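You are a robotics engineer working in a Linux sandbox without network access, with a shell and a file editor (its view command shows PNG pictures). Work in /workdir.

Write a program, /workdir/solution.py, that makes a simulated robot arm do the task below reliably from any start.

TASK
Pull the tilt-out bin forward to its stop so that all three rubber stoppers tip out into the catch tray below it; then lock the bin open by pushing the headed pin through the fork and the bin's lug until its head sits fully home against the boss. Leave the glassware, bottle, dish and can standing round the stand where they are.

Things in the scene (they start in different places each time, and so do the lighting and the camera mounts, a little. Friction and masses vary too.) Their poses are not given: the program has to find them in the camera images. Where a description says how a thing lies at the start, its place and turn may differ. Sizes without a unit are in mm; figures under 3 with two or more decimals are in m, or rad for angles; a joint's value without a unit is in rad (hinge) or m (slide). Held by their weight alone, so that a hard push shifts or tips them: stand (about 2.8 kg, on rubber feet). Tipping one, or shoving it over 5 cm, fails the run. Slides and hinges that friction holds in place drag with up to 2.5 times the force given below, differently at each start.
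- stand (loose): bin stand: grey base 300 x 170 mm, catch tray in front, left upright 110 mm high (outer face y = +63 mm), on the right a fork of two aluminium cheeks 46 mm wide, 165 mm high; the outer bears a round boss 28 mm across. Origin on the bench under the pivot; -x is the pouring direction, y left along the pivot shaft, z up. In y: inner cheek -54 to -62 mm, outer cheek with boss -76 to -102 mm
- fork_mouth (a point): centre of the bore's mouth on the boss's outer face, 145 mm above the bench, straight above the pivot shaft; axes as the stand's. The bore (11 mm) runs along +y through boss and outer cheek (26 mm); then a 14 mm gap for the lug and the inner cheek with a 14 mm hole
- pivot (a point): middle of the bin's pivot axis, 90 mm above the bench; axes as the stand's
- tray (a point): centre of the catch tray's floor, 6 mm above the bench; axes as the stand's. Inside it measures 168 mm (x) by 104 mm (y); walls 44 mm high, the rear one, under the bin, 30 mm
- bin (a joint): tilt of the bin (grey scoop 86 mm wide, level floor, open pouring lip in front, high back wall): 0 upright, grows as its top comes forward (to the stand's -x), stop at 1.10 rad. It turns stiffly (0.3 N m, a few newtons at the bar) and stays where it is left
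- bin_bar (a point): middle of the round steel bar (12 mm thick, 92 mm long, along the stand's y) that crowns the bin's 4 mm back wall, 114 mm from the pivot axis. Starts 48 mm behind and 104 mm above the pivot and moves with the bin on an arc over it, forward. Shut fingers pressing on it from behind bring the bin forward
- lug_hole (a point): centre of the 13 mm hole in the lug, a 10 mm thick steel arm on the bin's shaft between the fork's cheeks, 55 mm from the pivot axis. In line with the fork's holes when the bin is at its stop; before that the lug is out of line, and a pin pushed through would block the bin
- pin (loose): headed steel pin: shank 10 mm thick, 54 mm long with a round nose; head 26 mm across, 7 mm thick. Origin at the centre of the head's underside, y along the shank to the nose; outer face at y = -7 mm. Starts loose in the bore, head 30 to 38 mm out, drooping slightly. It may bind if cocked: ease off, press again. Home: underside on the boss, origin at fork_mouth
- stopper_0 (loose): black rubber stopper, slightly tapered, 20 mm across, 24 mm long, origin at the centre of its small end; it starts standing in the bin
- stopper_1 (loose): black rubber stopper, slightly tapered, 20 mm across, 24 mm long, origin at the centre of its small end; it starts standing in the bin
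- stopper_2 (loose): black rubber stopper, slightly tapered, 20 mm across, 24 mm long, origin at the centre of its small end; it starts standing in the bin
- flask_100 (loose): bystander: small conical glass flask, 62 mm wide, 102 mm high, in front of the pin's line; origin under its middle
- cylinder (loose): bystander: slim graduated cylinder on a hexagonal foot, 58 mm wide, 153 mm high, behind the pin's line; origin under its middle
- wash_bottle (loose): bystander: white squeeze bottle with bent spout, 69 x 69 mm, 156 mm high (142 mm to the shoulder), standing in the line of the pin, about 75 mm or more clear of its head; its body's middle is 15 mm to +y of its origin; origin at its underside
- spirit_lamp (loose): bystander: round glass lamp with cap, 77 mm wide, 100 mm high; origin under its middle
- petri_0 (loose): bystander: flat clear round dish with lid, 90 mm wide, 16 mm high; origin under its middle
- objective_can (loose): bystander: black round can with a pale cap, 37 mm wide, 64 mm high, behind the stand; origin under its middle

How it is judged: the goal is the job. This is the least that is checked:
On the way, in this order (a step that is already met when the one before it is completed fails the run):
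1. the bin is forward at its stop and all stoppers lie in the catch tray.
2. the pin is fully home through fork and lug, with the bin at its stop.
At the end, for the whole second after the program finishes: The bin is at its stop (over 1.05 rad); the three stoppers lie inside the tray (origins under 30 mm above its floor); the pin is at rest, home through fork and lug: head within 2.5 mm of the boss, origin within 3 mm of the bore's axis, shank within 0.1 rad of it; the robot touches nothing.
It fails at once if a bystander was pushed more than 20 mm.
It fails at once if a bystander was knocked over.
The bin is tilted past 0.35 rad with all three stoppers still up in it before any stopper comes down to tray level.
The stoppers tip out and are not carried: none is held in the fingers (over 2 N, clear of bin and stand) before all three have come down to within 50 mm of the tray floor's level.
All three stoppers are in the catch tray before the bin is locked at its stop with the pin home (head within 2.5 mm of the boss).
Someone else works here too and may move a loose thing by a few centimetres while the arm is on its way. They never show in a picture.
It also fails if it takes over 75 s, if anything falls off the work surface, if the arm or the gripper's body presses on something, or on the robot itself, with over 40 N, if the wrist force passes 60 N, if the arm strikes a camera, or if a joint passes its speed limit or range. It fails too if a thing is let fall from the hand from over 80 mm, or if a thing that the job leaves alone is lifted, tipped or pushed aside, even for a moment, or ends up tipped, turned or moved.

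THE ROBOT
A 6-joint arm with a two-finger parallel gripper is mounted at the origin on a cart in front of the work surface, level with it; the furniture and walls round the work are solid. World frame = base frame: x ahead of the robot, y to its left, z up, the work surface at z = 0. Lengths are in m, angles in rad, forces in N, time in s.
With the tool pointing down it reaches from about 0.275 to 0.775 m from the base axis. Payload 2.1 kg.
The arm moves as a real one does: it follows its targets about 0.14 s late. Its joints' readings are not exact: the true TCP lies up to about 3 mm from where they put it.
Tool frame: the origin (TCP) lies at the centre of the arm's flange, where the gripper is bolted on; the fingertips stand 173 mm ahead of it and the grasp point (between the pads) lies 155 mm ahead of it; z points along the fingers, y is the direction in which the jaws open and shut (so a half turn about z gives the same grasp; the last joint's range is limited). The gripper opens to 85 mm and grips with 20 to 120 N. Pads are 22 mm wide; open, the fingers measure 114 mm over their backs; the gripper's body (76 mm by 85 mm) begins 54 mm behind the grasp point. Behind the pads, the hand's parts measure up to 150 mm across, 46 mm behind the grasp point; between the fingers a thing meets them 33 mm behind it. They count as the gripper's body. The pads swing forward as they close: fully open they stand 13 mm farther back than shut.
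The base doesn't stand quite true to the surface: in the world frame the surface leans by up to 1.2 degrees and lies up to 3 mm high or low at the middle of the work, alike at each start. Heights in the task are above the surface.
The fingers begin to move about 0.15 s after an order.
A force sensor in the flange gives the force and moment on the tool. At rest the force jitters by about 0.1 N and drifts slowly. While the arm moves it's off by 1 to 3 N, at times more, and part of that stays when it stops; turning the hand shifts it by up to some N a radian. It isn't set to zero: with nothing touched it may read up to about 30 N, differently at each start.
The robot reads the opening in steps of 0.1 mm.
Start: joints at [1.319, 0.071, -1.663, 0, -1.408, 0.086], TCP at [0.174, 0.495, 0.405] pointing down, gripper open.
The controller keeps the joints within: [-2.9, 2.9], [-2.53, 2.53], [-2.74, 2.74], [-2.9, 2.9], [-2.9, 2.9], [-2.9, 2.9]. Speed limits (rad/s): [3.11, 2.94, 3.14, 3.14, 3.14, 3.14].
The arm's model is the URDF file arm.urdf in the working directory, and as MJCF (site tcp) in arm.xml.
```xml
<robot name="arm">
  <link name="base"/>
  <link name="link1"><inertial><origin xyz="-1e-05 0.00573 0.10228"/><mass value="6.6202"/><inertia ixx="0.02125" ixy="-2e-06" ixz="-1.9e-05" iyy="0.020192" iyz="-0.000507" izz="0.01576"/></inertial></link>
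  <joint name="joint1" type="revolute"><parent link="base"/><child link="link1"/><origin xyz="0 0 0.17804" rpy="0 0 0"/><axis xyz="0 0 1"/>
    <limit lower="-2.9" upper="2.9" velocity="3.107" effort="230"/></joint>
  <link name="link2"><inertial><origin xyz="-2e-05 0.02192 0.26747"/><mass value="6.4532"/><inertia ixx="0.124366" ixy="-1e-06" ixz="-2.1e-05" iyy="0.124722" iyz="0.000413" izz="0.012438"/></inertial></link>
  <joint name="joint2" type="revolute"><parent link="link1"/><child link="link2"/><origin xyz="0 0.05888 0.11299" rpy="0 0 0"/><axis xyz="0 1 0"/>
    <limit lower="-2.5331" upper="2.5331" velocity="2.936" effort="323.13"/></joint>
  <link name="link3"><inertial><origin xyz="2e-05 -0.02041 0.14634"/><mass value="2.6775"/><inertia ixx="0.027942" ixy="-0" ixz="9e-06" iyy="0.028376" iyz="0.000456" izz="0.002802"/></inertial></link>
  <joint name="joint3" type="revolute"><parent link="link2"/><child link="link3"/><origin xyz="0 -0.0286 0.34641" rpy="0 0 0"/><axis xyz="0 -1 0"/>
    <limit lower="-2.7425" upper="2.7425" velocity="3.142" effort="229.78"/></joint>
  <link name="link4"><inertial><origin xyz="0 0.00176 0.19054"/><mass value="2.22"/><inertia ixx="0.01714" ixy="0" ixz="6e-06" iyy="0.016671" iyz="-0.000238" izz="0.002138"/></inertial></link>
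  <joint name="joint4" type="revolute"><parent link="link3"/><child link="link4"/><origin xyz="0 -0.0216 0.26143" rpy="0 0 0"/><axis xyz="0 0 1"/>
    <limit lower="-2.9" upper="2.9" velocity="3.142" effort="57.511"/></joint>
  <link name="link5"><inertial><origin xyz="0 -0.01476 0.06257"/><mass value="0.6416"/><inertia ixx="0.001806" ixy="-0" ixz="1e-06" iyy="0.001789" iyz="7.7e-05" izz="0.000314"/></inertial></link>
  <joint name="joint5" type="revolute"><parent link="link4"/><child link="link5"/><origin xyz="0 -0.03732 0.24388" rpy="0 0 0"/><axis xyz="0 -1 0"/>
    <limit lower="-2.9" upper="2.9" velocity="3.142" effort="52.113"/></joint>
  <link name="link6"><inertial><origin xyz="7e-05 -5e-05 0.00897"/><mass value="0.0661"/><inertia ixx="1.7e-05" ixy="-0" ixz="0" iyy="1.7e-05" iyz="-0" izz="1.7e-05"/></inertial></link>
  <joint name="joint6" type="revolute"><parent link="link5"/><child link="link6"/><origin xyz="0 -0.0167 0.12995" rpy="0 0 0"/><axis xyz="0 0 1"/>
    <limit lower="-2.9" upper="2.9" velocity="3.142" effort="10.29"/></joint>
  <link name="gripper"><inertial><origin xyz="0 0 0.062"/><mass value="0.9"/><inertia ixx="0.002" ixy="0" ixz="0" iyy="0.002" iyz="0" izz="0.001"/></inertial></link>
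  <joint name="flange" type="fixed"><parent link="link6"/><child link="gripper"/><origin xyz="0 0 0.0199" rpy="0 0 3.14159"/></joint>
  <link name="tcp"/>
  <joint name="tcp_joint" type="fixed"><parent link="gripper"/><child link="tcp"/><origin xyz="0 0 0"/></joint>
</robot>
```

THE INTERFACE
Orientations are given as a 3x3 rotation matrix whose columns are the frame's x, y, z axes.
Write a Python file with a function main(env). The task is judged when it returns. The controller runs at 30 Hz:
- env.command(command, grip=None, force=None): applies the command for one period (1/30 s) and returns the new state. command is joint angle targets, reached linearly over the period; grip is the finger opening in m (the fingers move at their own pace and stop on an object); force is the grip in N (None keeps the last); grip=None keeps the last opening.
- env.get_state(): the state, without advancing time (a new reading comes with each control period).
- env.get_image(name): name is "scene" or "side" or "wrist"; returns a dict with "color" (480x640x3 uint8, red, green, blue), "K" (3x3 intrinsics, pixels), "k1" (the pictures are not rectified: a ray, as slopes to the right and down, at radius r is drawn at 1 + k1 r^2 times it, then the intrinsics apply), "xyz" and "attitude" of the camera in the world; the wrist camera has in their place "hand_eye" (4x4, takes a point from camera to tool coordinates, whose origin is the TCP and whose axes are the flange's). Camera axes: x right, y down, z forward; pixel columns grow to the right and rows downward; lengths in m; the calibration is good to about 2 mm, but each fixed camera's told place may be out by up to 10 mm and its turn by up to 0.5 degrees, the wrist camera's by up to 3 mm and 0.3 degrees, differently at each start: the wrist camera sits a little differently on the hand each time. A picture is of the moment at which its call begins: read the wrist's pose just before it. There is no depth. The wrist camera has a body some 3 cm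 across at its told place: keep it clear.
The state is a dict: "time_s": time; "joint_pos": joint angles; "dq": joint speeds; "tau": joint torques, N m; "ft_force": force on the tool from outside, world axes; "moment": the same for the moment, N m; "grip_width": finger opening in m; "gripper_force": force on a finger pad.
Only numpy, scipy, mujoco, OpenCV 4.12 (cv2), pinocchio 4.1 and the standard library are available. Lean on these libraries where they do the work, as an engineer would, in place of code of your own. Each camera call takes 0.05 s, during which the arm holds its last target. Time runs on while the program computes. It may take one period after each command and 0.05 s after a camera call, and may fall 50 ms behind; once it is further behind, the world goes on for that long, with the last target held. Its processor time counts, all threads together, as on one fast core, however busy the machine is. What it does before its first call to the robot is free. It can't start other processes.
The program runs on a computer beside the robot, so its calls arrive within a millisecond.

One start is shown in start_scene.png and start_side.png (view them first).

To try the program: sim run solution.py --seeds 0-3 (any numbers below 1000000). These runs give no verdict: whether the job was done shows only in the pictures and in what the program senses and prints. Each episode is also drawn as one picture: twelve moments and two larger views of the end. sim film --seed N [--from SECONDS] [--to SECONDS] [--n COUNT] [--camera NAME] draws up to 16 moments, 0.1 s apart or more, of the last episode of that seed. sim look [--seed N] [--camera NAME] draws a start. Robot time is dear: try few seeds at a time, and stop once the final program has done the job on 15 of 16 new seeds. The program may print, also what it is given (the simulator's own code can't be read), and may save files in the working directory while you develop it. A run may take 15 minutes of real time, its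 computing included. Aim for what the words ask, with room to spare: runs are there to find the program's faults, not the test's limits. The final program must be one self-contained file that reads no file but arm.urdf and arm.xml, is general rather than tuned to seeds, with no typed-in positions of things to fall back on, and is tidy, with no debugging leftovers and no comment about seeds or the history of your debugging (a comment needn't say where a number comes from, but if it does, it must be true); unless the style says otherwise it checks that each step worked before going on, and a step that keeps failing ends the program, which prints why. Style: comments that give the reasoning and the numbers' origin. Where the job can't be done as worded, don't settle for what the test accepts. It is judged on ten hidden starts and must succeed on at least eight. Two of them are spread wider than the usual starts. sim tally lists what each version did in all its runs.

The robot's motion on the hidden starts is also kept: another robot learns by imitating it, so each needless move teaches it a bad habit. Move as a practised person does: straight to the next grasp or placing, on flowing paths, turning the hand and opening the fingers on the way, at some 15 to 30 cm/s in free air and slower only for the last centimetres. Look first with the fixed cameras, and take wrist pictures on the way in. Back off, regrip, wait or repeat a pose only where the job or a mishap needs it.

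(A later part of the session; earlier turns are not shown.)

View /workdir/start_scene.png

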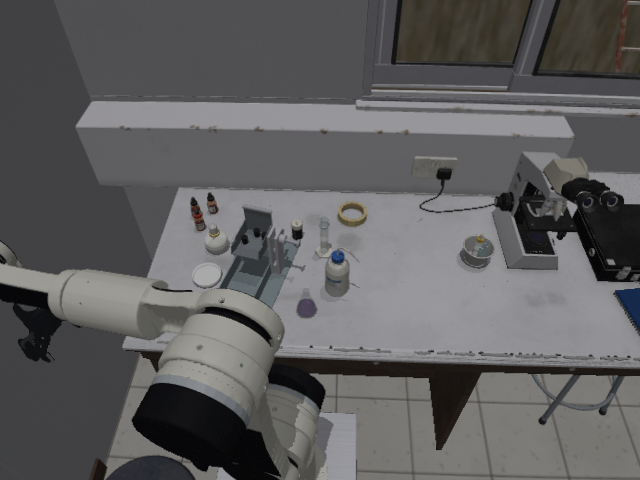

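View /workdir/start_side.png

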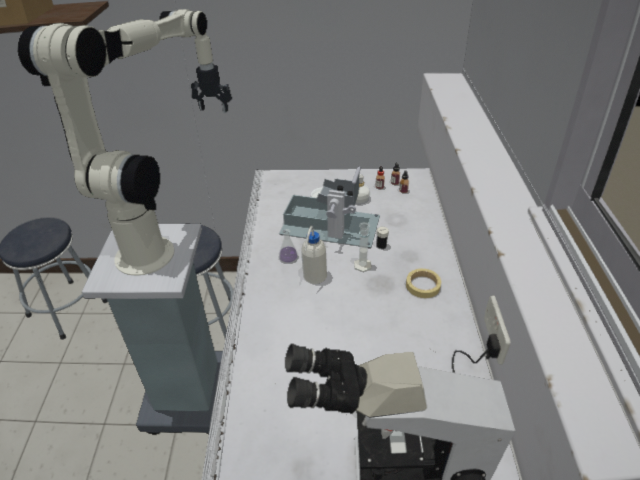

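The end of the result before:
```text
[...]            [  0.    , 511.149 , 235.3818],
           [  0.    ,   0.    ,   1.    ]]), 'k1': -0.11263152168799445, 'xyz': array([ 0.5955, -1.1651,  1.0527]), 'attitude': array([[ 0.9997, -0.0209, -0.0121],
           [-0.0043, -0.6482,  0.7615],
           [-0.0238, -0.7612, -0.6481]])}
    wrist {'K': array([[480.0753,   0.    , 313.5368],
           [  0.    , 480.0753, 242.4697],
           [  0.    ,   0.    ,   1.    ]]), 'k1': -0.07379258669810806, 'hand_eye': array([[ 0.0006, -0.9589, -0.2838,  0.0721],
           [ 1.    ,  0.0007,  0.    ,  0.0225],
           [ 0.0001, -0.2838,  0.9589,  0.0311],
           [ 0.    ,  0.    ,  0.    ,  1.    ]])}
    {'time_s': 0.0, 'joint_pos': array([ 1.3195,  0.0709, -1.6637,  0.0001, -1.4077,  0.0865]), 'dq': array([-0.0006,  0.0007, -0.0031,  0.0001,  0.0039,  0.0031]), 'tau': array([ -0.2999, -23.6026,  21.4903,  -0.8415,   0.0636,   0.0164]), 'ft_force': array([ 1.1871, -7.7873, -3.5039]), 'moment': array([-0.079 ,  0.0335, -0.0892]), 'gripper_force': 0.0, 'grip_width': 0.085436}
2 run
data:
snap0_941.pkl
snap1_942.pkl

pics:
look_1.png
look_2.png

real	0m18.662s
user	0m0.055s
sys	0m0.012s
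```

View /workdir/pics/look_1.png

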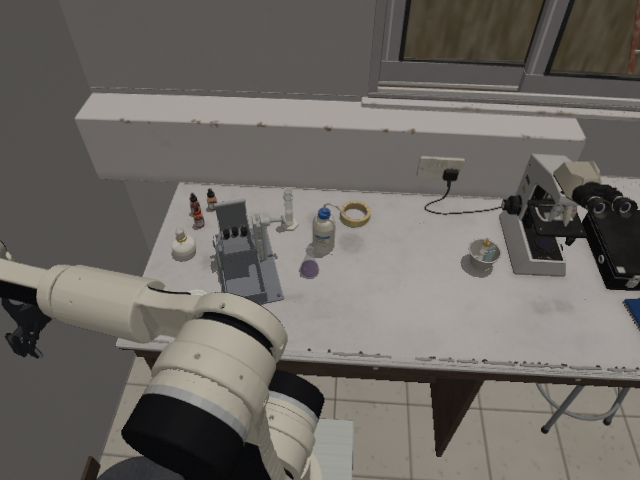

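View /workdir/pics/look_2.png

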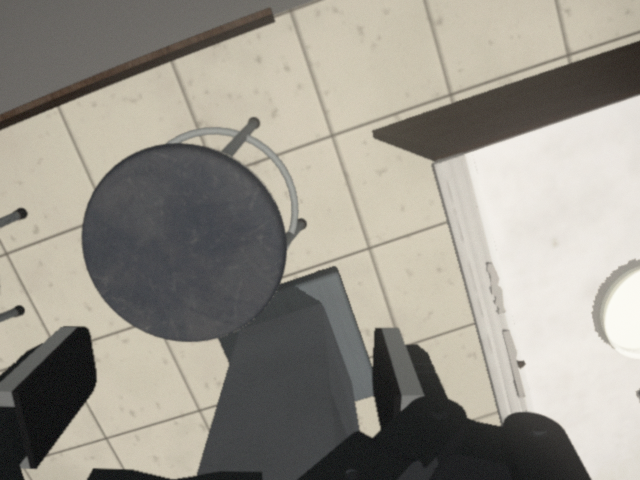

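```bash
cd /workdir; for s in 2 3 4 5 6 7 8 9 10 11 12 13; do sim look --seed $s --camera side; done >/dev/null; ls pics; python -c "
import cv2,numpy as np
ims=[cv2.resize(cv2.imread('pics/look_%d.png'%i)[130:320,220:470],None,fx=2,fy=2,interpolation=cv2.INTER_CUBIC) for i in range(3,15)]
cv2.imwrite('/tmp/z.png',cv2.vconcat([cv2.hconcat(ims[i:i+3]) for i in range(0,12,3)]))"
```

View /tmp/z.png

```text
look_1.png
look_10.png
look_11.png
look_12.png
look_13.png
look_14.png
look_2.png
look_3.png
look_4.png
look_5.png
look_6.png
look_7.png
look_8.png
look_9.png
```

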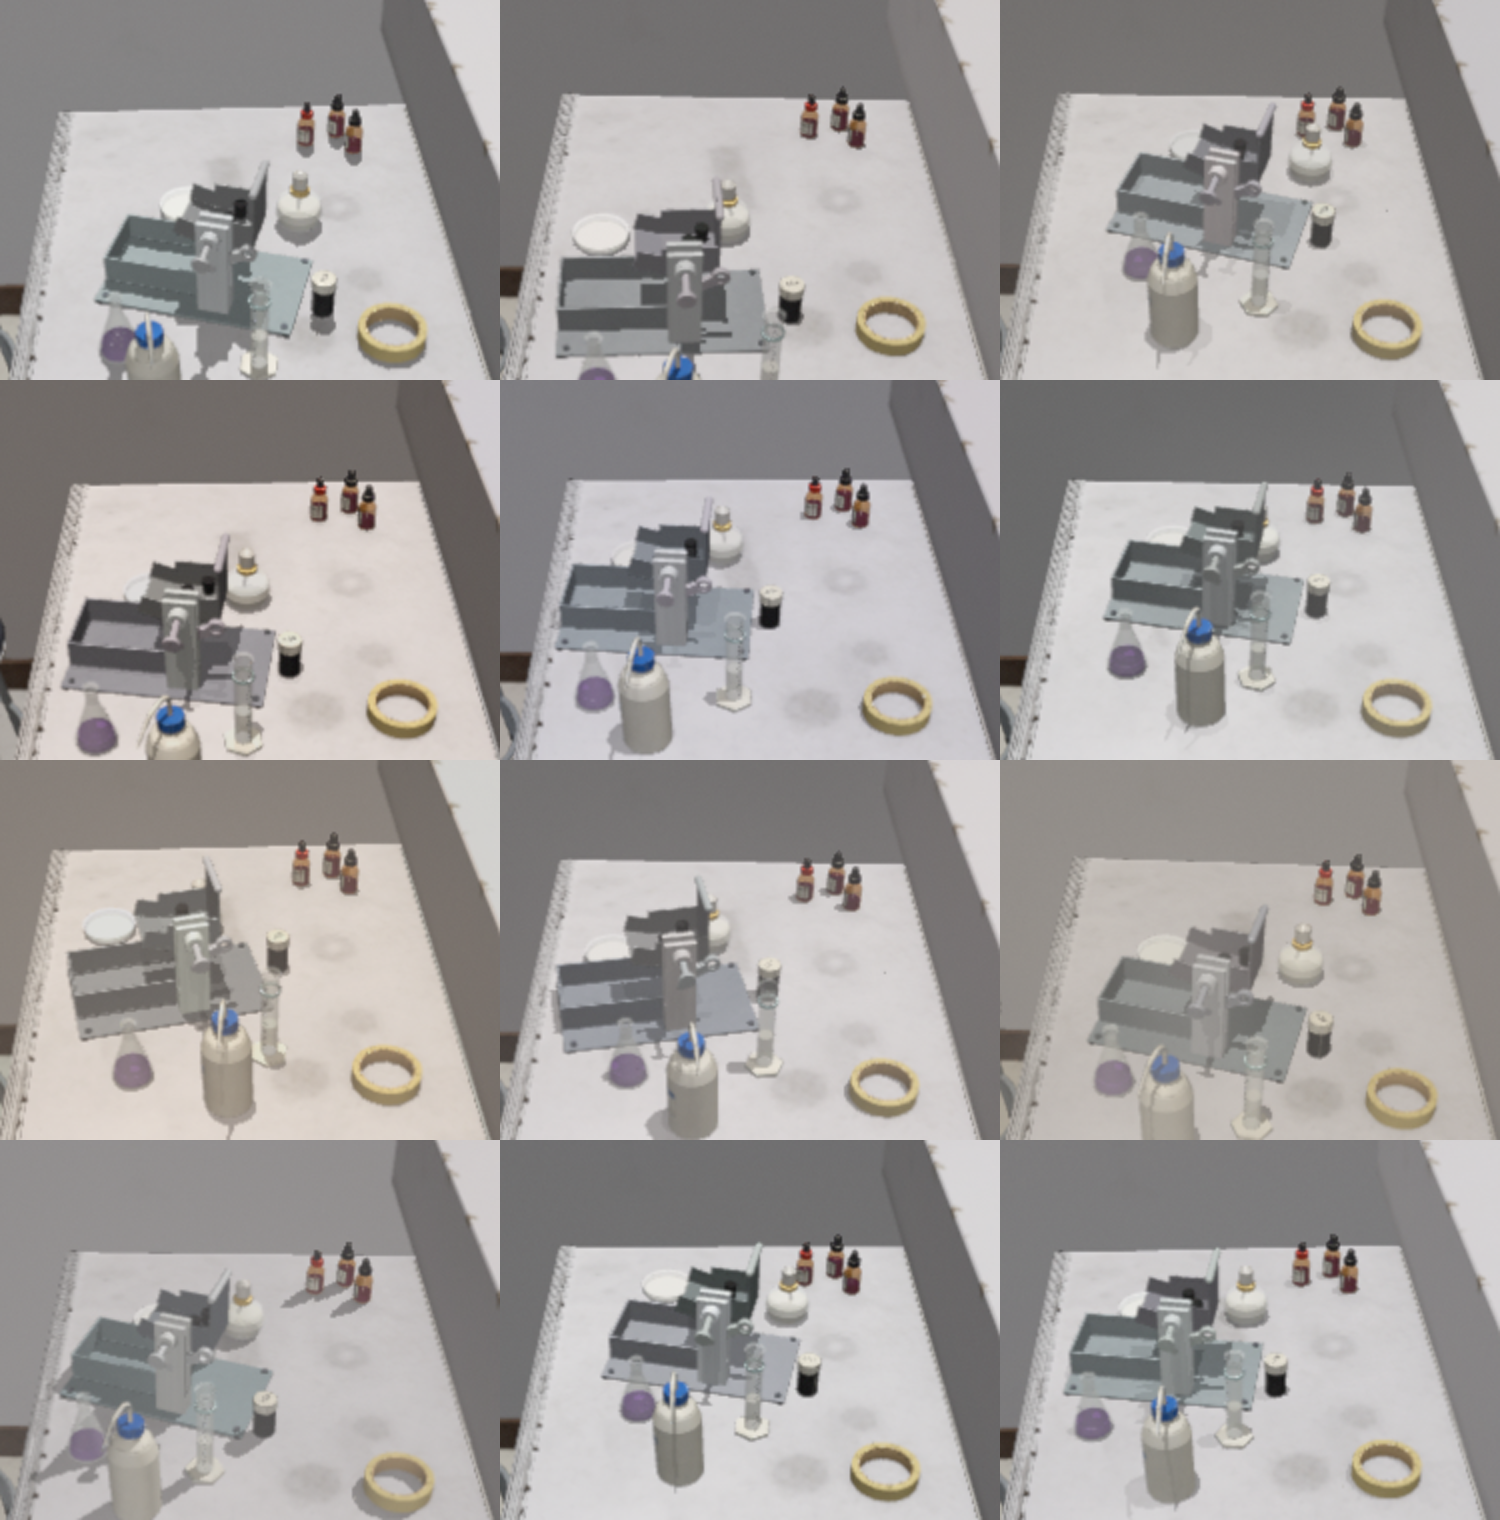

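```bash
cd /workdir; cat > dev/survey.py <<'E'
import numpy as np, pickle, mujoco
from scipy.spatial.transform import Rotation as Ro
m=mujoco.MjModel.from_xml_path('arm.xml'); d=mujoco.MjData(m)
def fk(q):
    d.qpos[:]=q; mujoco.mj_kinematics(m,d); mujoco.mj_comPos(m,d)
    return d.site_xpos[0].copy(), d.site_xmat[0].reshape(3,3).copy()
def ik(p,R,q):
    q=np.array(q,float)
    for i in range(100):
        a,B=fk(q); e=np.r_[p-a,Ro.from_matrix(R@B.T).as_rotvec()]
        if np.linalg.norm(e)<1e-6: break
        J=np.zeros((6,6)); mujoco.mj_jacSite(m,d,J[:3],J[3:],0)
        dq=np.linalg.solve(J.T@J+1e-5*np.eye(6),J.T@e); q+=dq*min(1,.3/np.abs(dq).max())
    return q
R0=np.array([[0,1,0],[1,0,0],[0,0,-1.]])
def pose(tip,rv):
    R=Ro.from_rotvec(rv).as_matrix()@R0
    return np.array(tip)-R[:,2]*.173,R
W=[((.42,.22,.33),(0,0,0)),((.50,.12,.33),(0,0,0)),((.58,.12,.26),(0,0,0)),((.45,.10,.25),(0,0,0)),((.50,.0,.25),(0,0,0)),
   ((.50,-.04,.27),(.7,0,0)),((.60,-.04,.27),(.7,0,0)),((.48,.12,.30),(0,0,-1.5)),((.40,.14,.27),(0,-.5,0)),((.62,.14,.28),(0,.4,0))]
def main(env):
    out=[]
    q=np.array(env.get_state()['joint_pos'])
    fixed={n:env.get_image(n) for n in ('scene','side')}
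    for tip,rv in W:
        q1=ik(*pose(tip,rv),q); n=int(max(25,np.abs(q1-q).max()*45))
        for i in range(n+12):
            s=min(1,(i+1)/n); s=s*s*(3-2*s); st=env.command(q+(q1-q)*s,grip=0)
        q=q1; out.append((st,env.get_image('wrist')))
    pickle.dump((fixed,out),open('/workdir/data/survey.pkl','wb'))
if __name__=='__main__':
    q=np.array([1.319, 0.071, -1.663, 0, -1.408, 0.086]); print(fk(q))
    for t,r in W: q=ik(*pose(t,r),q); print(q.round(2))
E
python dev/survey.py; python -c "
import pickle,cv2,numpy as np,glob
for f in sorted(glob.glob('data/snap*')):
    d=pickle.load(open(f,'rb')); print(f,d['side']['xyz'])
    cv2.imwrite('/tmp/%s.png'%f[5:10],d['side']['color'][...,::-1])
d=pickle.load(open(sorted(glob.glob('data/snap*'))[0],'rb'))
c=d['side']
for uv in [(337,238),(280,232),(370,246)]:
    r=c['attitude']@np.linalg.inv(c['K'])@np.r_[uv,1]; print(c['xyz']-r*c['xyz'][2]/r[2])
print(np.abs(cv2.imread('start_side.png')[...,::-1].astype(int)-c['color']).mean())
"
```

```text
(array([0.1742397 , 0.49531709, 0.40461441]), array([[ 3.31406237e-01,  9.43488154e-01, -1.01487929e-04],
       [ 9.43488072e-01, -3.31406250e-01, -3.94501317e-04],
       [-4.05841053e-04,  3.49875468e-05, -9.99999917e-01]]))
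[ 0.58 -0.1  -1.63 -0.   -1.6  -0.99]
[ 0.32  0.02 -1.52 -0.   -1.6  -1.25]
[ 0.28  0.25 -1.4  -0.   -1.48 -1.29]
[ 0.32 -0.12 -1.82 -0.   -1.45 -1.25]
[ 0.09 -0.01 -1.71 -0.   -1.44 -1.48]
[-0.4   0.19 -1.55  0.64 -1.69 -1.98]
[-0.34  0.45 -1.23  0.66 -1.7  -1.9 ]
[ 0.34 -0.04 -1.64 -0.   -1.54  0.27]
[ 0.67 -0.71 -2.32 -0.33 -1.15 -0.82]
[ 0.24  0.83 -0.63  0.11 -2.07 -1.29]
data/snap0_941.pkl [ 0.59547162 -1.16505858  1.05271578]
data/snap1_942.pkl [ 0.57746295 -1.16998962  1.02934312]
[0.60822789 0.05801579 0.        ]
[0.42574316 0.09342052 0.        ]
[0.70948306 0.01683508 0.        ]
19.997268880208335
```

```bash
cd /workdir; sim run dev/survey.py --seeds 0; python -c "
import pickle,cv2,numpy as np
f,o=pickle.load(open('data/survey.pkl','rb'))
ims=[i['color'][...,::-1] for s,i in o]+[f[n]['color'][...,::-1] for n in f]
cv2.imwrite('/tmp/z.png',cv2.vconcat([cv2.hconcat(ims[i:i+3]) for i in range(0,12,3)]))"
```

View /tmp/z.png

```text
seed 0: ran (19.97 s)
  peaks (forces smoothed over 0.04 s; joint_speed as a share of its limit): {'wrist_N': 0.85, 'joint_speed': 0.32}
seed 0 drawn, picture: /workdir/pics/film_3_0.png
1 run
```

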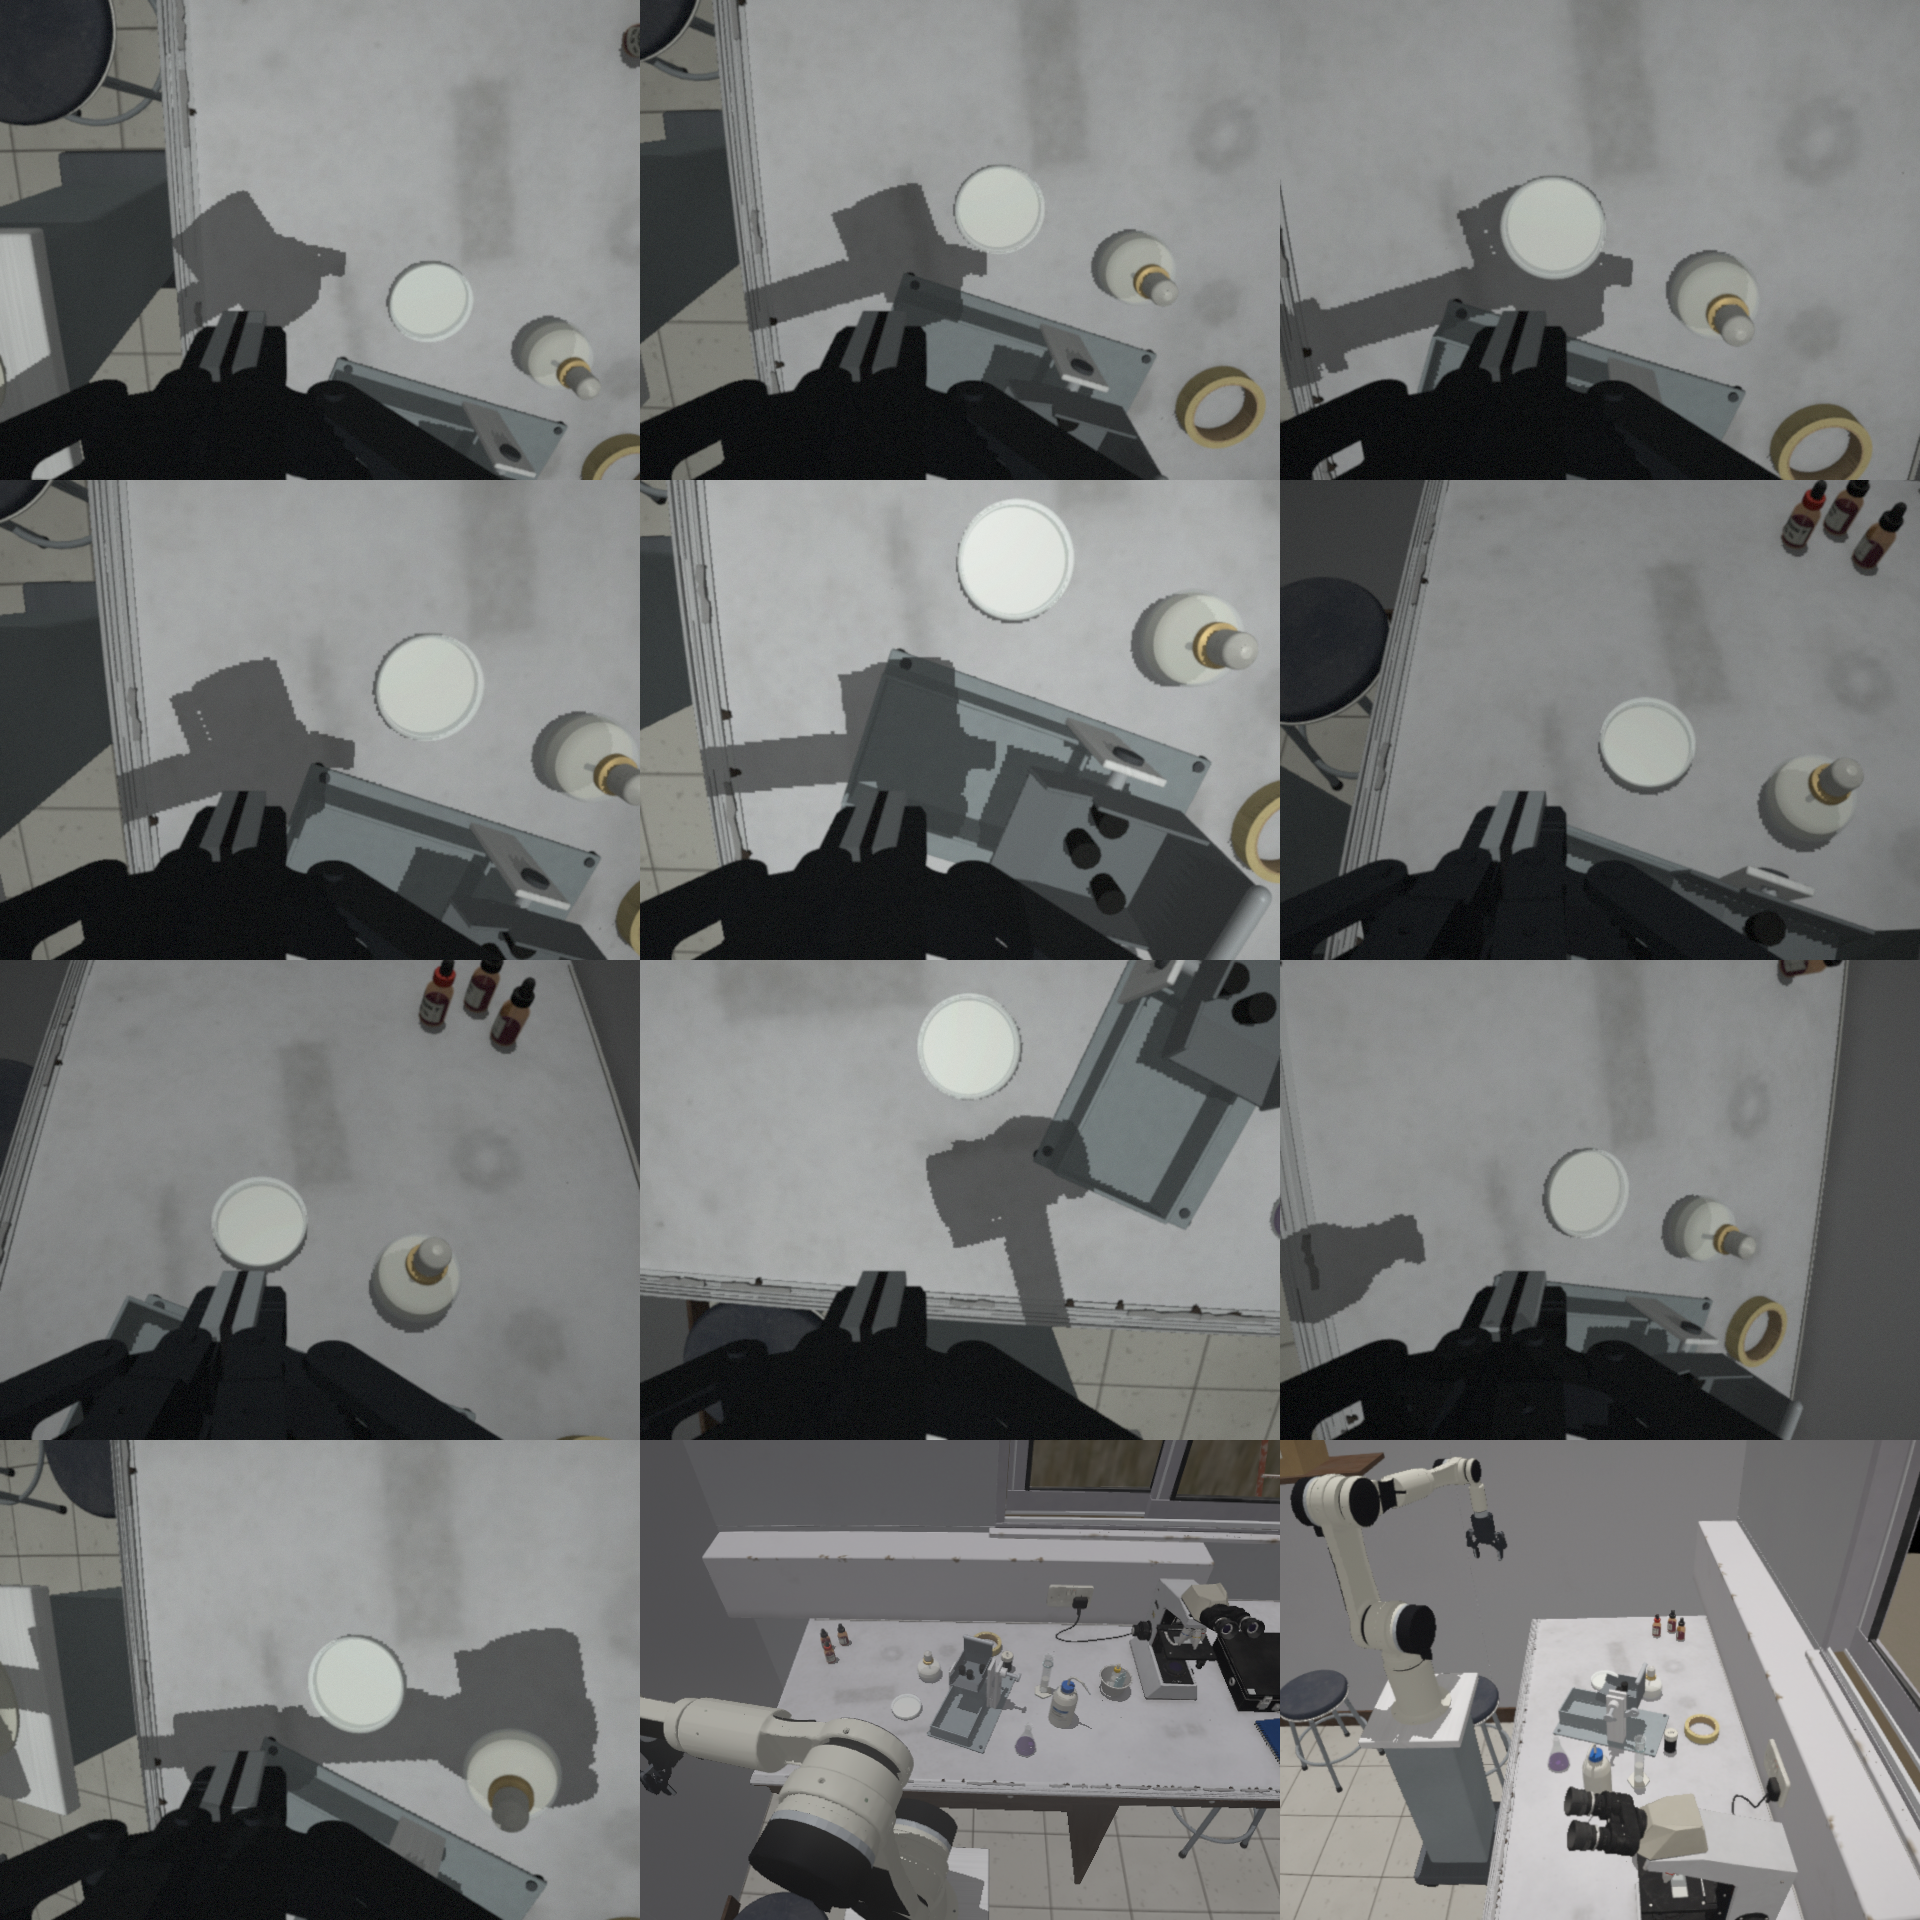

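```bash
cd /workdir; cat > dev/u.py <<'E'
import sys; sys.path.insert(0,'/workdir/dev')
import numpy as np,cv2,pickle
from survey import fk
np.set_printoptions(precision=4,suppress=True,linewidth=150)
def cam(im,st=None):
    if st is None: return im['xyz'],im['attitude']
    p,R=fk(st['joint_pos']); H=im['hand_eye']; return p+R@H[:3,3],R@H[:3,:3]
def ray(im,st,uv):
    p,R=cam(im,st); n=cv2.undistortPoints(np.array([[uv]],float),im['K'],np.array([im['k1'],0,0,0]))[0,0]
    return p,R@np.r_[n,1]
def hit(im,st,uv,z):
    p,r=ray(im,st,uv); return p+r*(z-p[2])/r[2]
E
python -c "
from dev.u import *
f,o=pickle.load(open('data/survey.pkl','rb'))
s,i=o[4]
a=hit(i,s,(253,169),.006);b=hit(i,s,(571,279),.006);print(a,b,np.linalg.norm(a-b),np.arctan2(*(b-a)[1::-1]),hit(i,s,(483,292),.11))
"
```

```text
[0.4736 0.0195 0.006 ] [ 0.7483 -0.0751  0.006 ] 0.2905609980015092 -0.3319552005880471 [ 0.6306 -0.044   0.11  ]
```

```bash
cd /workdir; cat > dev/survey2.py <<'E'
import sys; sys.path.insert(0,'/workdir/dev')
import numpy as np, pickle, mujoco
from scipy.spatial.transform import Rotation as Ro
m=mujoco.MjModel.from_xml_path('arm.xml'); d=mujoco.MjData(m)
def fk(q):
    d.qpos[:]=q; mujoco.mj_kinematics(m,d); mujoco.mj_comPos(m,d)
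    return d.site_xpos[0].copy(), d.site_xmat[0].reshape(3,3).copy()
def ik(p,R,q):
    q=np.array(q,float)
    for i in range(100):
        a,B=fk(q); e=np.r_[p-a,Ro.from_matrix(R@B.T).as_rotvec()]
        if np.linalg.norm(e)<1e-6: break
        J=np.zeros((6,6)); mujoco.mj_jacSite(m,d,J[:3],J[3:],0)
        dq=np.linalg.solve(J.T@J+1e-5*np.eye(6),J.T@e); q+=dq*min(1,.3/np.abs(dq).max())
    assert np.linalg.norm(e)<1e-4
    return q
S=Ro.from_euler('z',-.332).as_matrix(); O=np.array([.612,-.104,0])
def pose(tip,az,tilt):
    R=S@Ro.from_euler('z',az).as_matrix()@Ro.from_euler('y',-tilt).as_matrix()@np.diag([1,-1,-1.])
    return O+S@np.array(tip)-R[:,2]*.173,R
W=[((-.12,.15,.30),0,0),((-.09,0,.30),0,0),((-.13,0,.24),0,.45),((-.04,-.06,.24),0,.1),((-.09,-.2,.25),0,.2),
   ((-.03,-.14,.24),1.57,0),((-.03,-.15,.27),1.57,.7),((-.03,.08,.25),-1.57,.5),((-.2,0,.25),0,.9)]
def main(env):
    out=[];log=[]
    q=np.array(env.get_state()['joint_pos'])
    fixed={n:env.get_image(n) for n in ('scene','side')}
    for k,w in enumerate(W):
        q1=ik(*pose(*w),q); n=int(max(25,np.abs(q1-q).max()*40))
        for i in range(n+12):
            s=min(1,(i+1)/n); s=s*s*(3-2*s); st=env.command(q+(q1-q)*s,grip=0.085 if k else 0); log.append((q+(q1-q)*s,st))
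            if k==0 and i in(n*2//3,): mv=(st,env.get_image('wrist'))
        q=q1; out.append((st,env.get_image('wrist')))
    out.append(mv)
    pickle.dump((fixed,out,log),open('/workdir/data/survey2.pkl','wb'))
if __name__=='__main__':
    q=np.array([1.319, 0.071, -1.663, 0, -1.408, 0.086])
    for w in W:
        q1=ik(*pose(*w),q); lo=min((lambda p,R:(p+R[:,2]*.173)[2])(*fk(q+(q1-q)*s)) for s in np.linspace(0,1,20)); q=q1; print(q.round(2),lo)
E
python dev/survey2.py
```

```text
[ 0.22  0.13 -1.46 -0.   -1.55  0.55] 0.2316144289675689
[-0.06  0.07 -1.53  0.   -1.54  0.28] 0.29999943148210906
[ 0.08 -0.43 -2.18 -0.21 -0.99  0.49] 0.23999999989917598
[-0.17  0.12 -1.6  -0.02 -1.32  0.16] 0.23999997815264368
[-0.45 -0.1  -1.8   0.02 -1.24 -0.12] 0.23999997815264368
[-0.32  0.24 -1.46  0.   -1.44 -1.56] 0.2400000001018689
[-0.69  0.41 -1.28  0.65 -1.71 -1.93] 0.23371527552159863
[ 0.25  0.51 -1.22 -0.41 -1.69  2.16] 0.21524108297804778
[ 0.4  -1.18 -2.76 -0.71 -0.94  0.98] 0.24999999963632655
```

```bash
cd /workdir; sed -i 's/((-.03,.08,.25),-1.57,.5),((-.2,0,.25),0,.9)/((-.15,0,.27),0,.7),((-.03,.08,.26),-1.57,.5)/' dev/survey2.py; python dev/survey2.py; sim run dev/survey2.py --seeds 0; python -c "
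import pickle,cv2,numpy as np
f,o,l=pickle.load(open('data/survey2.pkl','rb'))
ims=[i['color'][...,::-1] for s,i in o]
cv2.imwrite('/tmp/z.png',cv2.vconcat([cv2.hconcat(ims[i:i+3]) for i in range(0,9,3)]))"
```

View /tmp/z.png

```text
[ 0.22  0.13 -1.46 -0.   -1.55  0.55] 0.2316144289675689
[-0.06  0.07 -1.53  0.   -1.54  0.28] 0.29999943148210906
[ 0.08 -0.43 -2.18 -0.21 -0.99  0.49] 0.23999999989917598
[-0.17  0.12 -1.6  -0.02 -1.32  0.16] 0.23999997815264368
[-0.45 -0.1  -1.8   0.02 -1.24 -0.12] 0.23999997815264368
[-0.32  0.24 -1.46  0.   -1.44 -1.56] 0.2400000001018689
[-0.69  0.41 -1.28  0.65 -1.71 -1.93] 0.23371527552159863
[ 0.19 -0.74 -2.42 -0.43 -0.89  0.7 ] 0.2543191770657102
[ 0.25  0.51 -1.21 -0.42 -1.71  2.16] 0.25999999939062507
seed 0: ran (18.5 s)
  peaks (forces smoothed over 0.04 s; joint_speed as a share of its limit): {'wrist_N': 2.61, 'joint_speed': 0.37}
seed 0 drawn, picture: /workdir/pics/film_4_0.png
1 run
```

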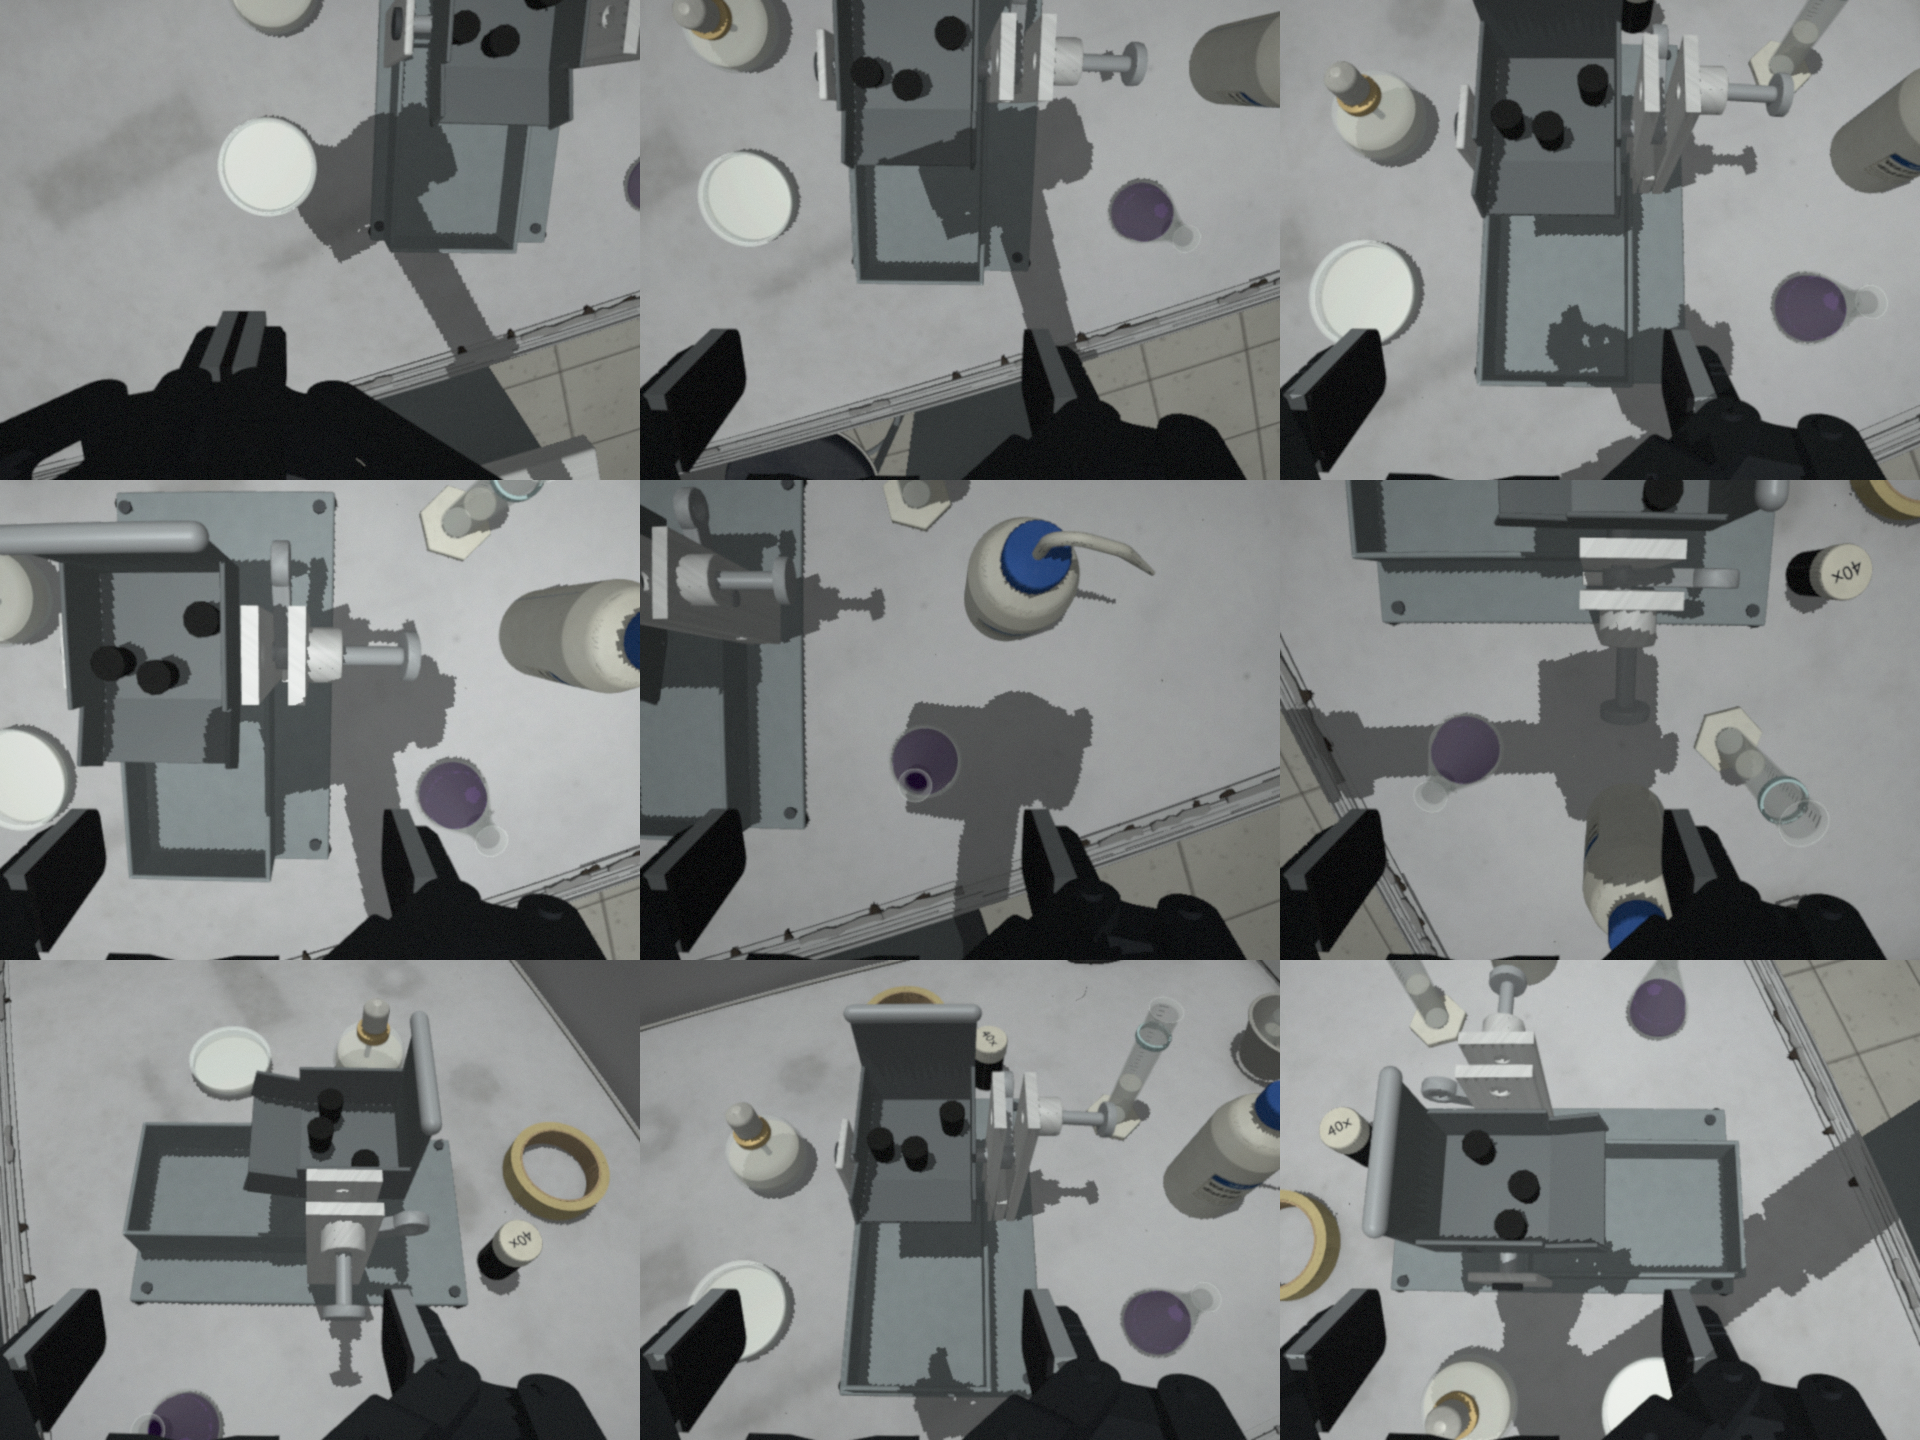

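```bash
cd /workdir; cat > dev/tri.py <<'E'
from u import *
f,o,l=pickle.load(open('data/survey2.pkl','rb'))
def tri(*pts):
    A=np.zeros((3,3));b=np.zeros(3);rs=[]
    for x,y in pts:
        s,i=o[x//640+3*(y//480)];p,r=ray(i,s,(x%640,y%480));r/=np.linalg.norm(r);M=np.eye(3)-np.outer(r,r);A+=M;b+=M@p;rs.append((M,p))
    X=np.linalg.solve(A,b);return X,max(np.linalg.norm(M@(X-p)) for M,p in rs)
P=dict(
bBL=[(116,492),(447,1138),(1391,1290)],bBR=[(335,491),(467,1305),(1765,625)],bFR=[(330,858),(131,1302),(1724,1108),(1382,622),(806,827)],
ocBo=[(305,606),(384,1215),(1684,609),(1699,36)],ocFo=[(306,703),(306,1214),(1580,609),(1701,111)],
icBi=[(241,606),(381,1170),(1686,539),(1644,36)],icFi=[(242,704),(307,1170),(1580,538),(1644,111)],
trFL=[(130,879),(144,1123),(1746,1276),(841,1394),(1476,382)],trFR=[(272,881),(124,1234),(1739,1141),(994,1394),(1352,557)],
lipL=[(79,764),(256,1071),(1611,1244)],lipR=[(238,768),(244,1190),(1606,1117)],
swFL=[(69,708),(301,1068),(1554,1246)],swBL=[(62,562),(409,1070),(861,1067)],
lipfL=[(859,1220),(1488,213),(268,1095),(104,761)],foldL=[(865,1180),(1490,165),(304,1110),(104,700)],backL=[(869,1099),(1497,57),(392,1113),(104,572)],
barR=[(208,537),(980,1013),(433,1131),(1391,1067)],barL=[(844,1013),(419,1012),(1374,1236)],
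upF=[(819,98),(1455,146),(1549,1277)],upB=[(817,31),(1460,87),(1468,1274)],lug=[(280,563),(1718,578),(412,1222),(1438,1090)],
head=[(1136,63),(1780,93),(410,656),(782,580),(1625,711),(345,1310)])
X={k:tri(*v) for k,v in P.items()}
d=X['bBR'][0]-X['bFR'][0];ex=d/np.linalg.norm(d);d=X['bBL'][0]-X['bBR'][0];ez=np.cross(ex,d);ez/=np.linalg.norm(ez);R=np.c_[ex,np.cross(ez,ex),ez]
O=(X['icBi'][0]+X['icFi'][0])/2-R@[0,-.054,.165];print(R,O)
for k,(x,e) in X.items():print(k,(R.T@(x-O)*1000).round(1),round(e*1000,1))
q=np.array([a for a,s in l]);m=np.array([s['joint_pos'] for a,s in l]);F=np.array([s['ft_force'] for a,s in l])
for i in range(0,110,3):print(i,l[i][1]['time_s'].__round__(3),q[i,0].round(4),m[i,0].round(4),F[i].round(2),l[i][1]['grip_width'])
E
python dev/tri.py
```

```text
[[ 0.9419  0.3356  0.0114]
 [-0.3358  0.9417  0.0193]
 [-0.0043 -0.022   0.9997]] [ 0.6204 -0.1052 -0.0071]
bBL [118.7  72.4   7.2] 3.1
bBR [ 119.6 -100.3    7.2] 2.6
bFR [-180.8 -100.3    7.2] 3.5
ocBo [ 23.4 -84.3 164.8] 3.2
ocFo [-22.8 -84.5 165.6] 2.9
icBi [ 23.1 -54.  164.7] 3.3
icFi [-23.1 -54.  165.3] 3.1
trFL [-181.7   58.3   50.2] 4.0
trFR [-181.4  -54.5   47.8] 4.2
lipL [-65.8  44.1 141.2] 6.6
lipR [-68.3 -44.4 121.4] 3.0
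swFL [-32.4  45.7 143.4] 6.1
swBL [ 49.5  46.2 140.1] 6.4
lipfL [-65.1  42.7 110.2] 11.6
foldL [-30.   43.9  96.9] 5.6
backL [48.3 44.2 94.3] 2.7
barR [ 48.5 -44.7 194.1] 4.7
barL [ 48.8  46.7 195.8] 4.5
upF [-28.6  62.2 119.3] 5.0
upB [ 17.9  62.4 115. ] 2.2
lug [ 50.7 -67.6 115.8] 3.2
head [  -0.7 -136.1  146.4] 4.1
0 0.133 1.3177 1.3195 [  4.04   7.88 -13.41] 0.085436
3 0.233 1.2928 1.3177 [  2.74   8.34 -14.15] 0.085436
6 0.333 1.2417 1.2992 [  2.19   9.26 -13.41] 0.075516
9 0.433 1.169 1.2552 [  3.22   7.91 -12.83] 0.061504
12 0.533 1.0792 1.1886 [  4.04   9.83 -16.51] 0.0465
15 0.633 0.9766 1.1036 [  4.67  10.03 -14.92] 0.030876
18 0.733 0.8659 1.0045 [  4.86   6.41 -13.83] 0.01488
21 0.833 0.7515 0.8961 [  5.68   5.71 -13.43] 0.00062
24 0.933 0.6378 0.7826 [  8.88   5.16 -16.11] 0.0
27 1.033 0.5293 0.6686 [ 10.67   5.92 -12.  ] 0.0
30 1.183 0.4305 0.5195 [ 11.76   0.83 -13.41] 0.0
33 1.283 0.3458 0.4495 [  8.63   3.1  -13.34] 0.0
36 1.383 0.2799 0.3691 [ 11.86   2.95 -13.15] 0.0
39 1.483 0.237 0.2977 [ 11.43  -0.08 -12.66] 0.0
42 1.583 0.2217 0.2479 [ 10.79  -0.5  -12.95] 0.0
45 1.683 0.2217 0.2246 [ 10.22  -1.33 -13.83] 0.0
48 1.783 0.2217 0.2219 [  9.74  -0.6  -14.13] 0.0
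51 1.883 0.2217 0.2229 [ 10.76  -0.62 -13.87] 0.0
54 1.983 0.2217 0.2232 [ 10.69  -0.87 -14.02] 0.0
57 2.133 0.2107 0.2229 [ 10.49  -0.12 -13.77] 0.0
60 2.233 0.1815 0.2147 [ 10.23   1.01 -13.45] 0.005952000000000001
63 2.333 0.1398 0.1896 [ 11.04   1.83 -13.61] 0.020832
66 2.433 0.0914 0.1505 [ 10.97   0.2  -14.55] 0.035712
69 2.533 0.0421 0.1039 [  7.95  -0.66 -13.07] 0.050716000000000004
72 2.633 -0.0024 0.0547 [ 10.49  -0.86 -13.57] 0.065348
75 2.733 -0.0365 0.0088 [ 11.31  -0.11 -15.23] 0.078988
78 2.833 -0.0542 -0.0282 [ 10.74  -0.53 -13.55] 0.08494
81 2.933 -0.0555 -0.05 [ 10.66  -1.08 -13.64] 0.08494
84 3.033 -0.0555 -0.0552 [ 10.7   -1.02 -13.83] 0.08494
87 3.133 -0.0555 -0.055 [ 10.58  -0.32 -14.03] 0.08494
90 3.233 -0.0555 -0.0547 [ 10.7   -0.72 -14.28] 0.08494
93 3.383 -0.0532 -0.0547 [ 10.67  -0.58 -13.89] 0.08494
96 3.483 -0.0424 -0.0532 [ 10.95  -0.26 -13.13] 0.08494
99 3.583 -0.025 -0.0451 [ 11.16  -1.42 -12.97] 0.08494
102 3.683 -0.0034 -0.0297 [ 11.17  -1.26 -12.2 ] 0.08494
105 3.783 0.0199 -0.0092 [ 11.01  -1.86 -11.07] 0.08494
108 3.883 0.0423 0.0136 [ 11.5  -1.3 -11.6] 0.08494
```

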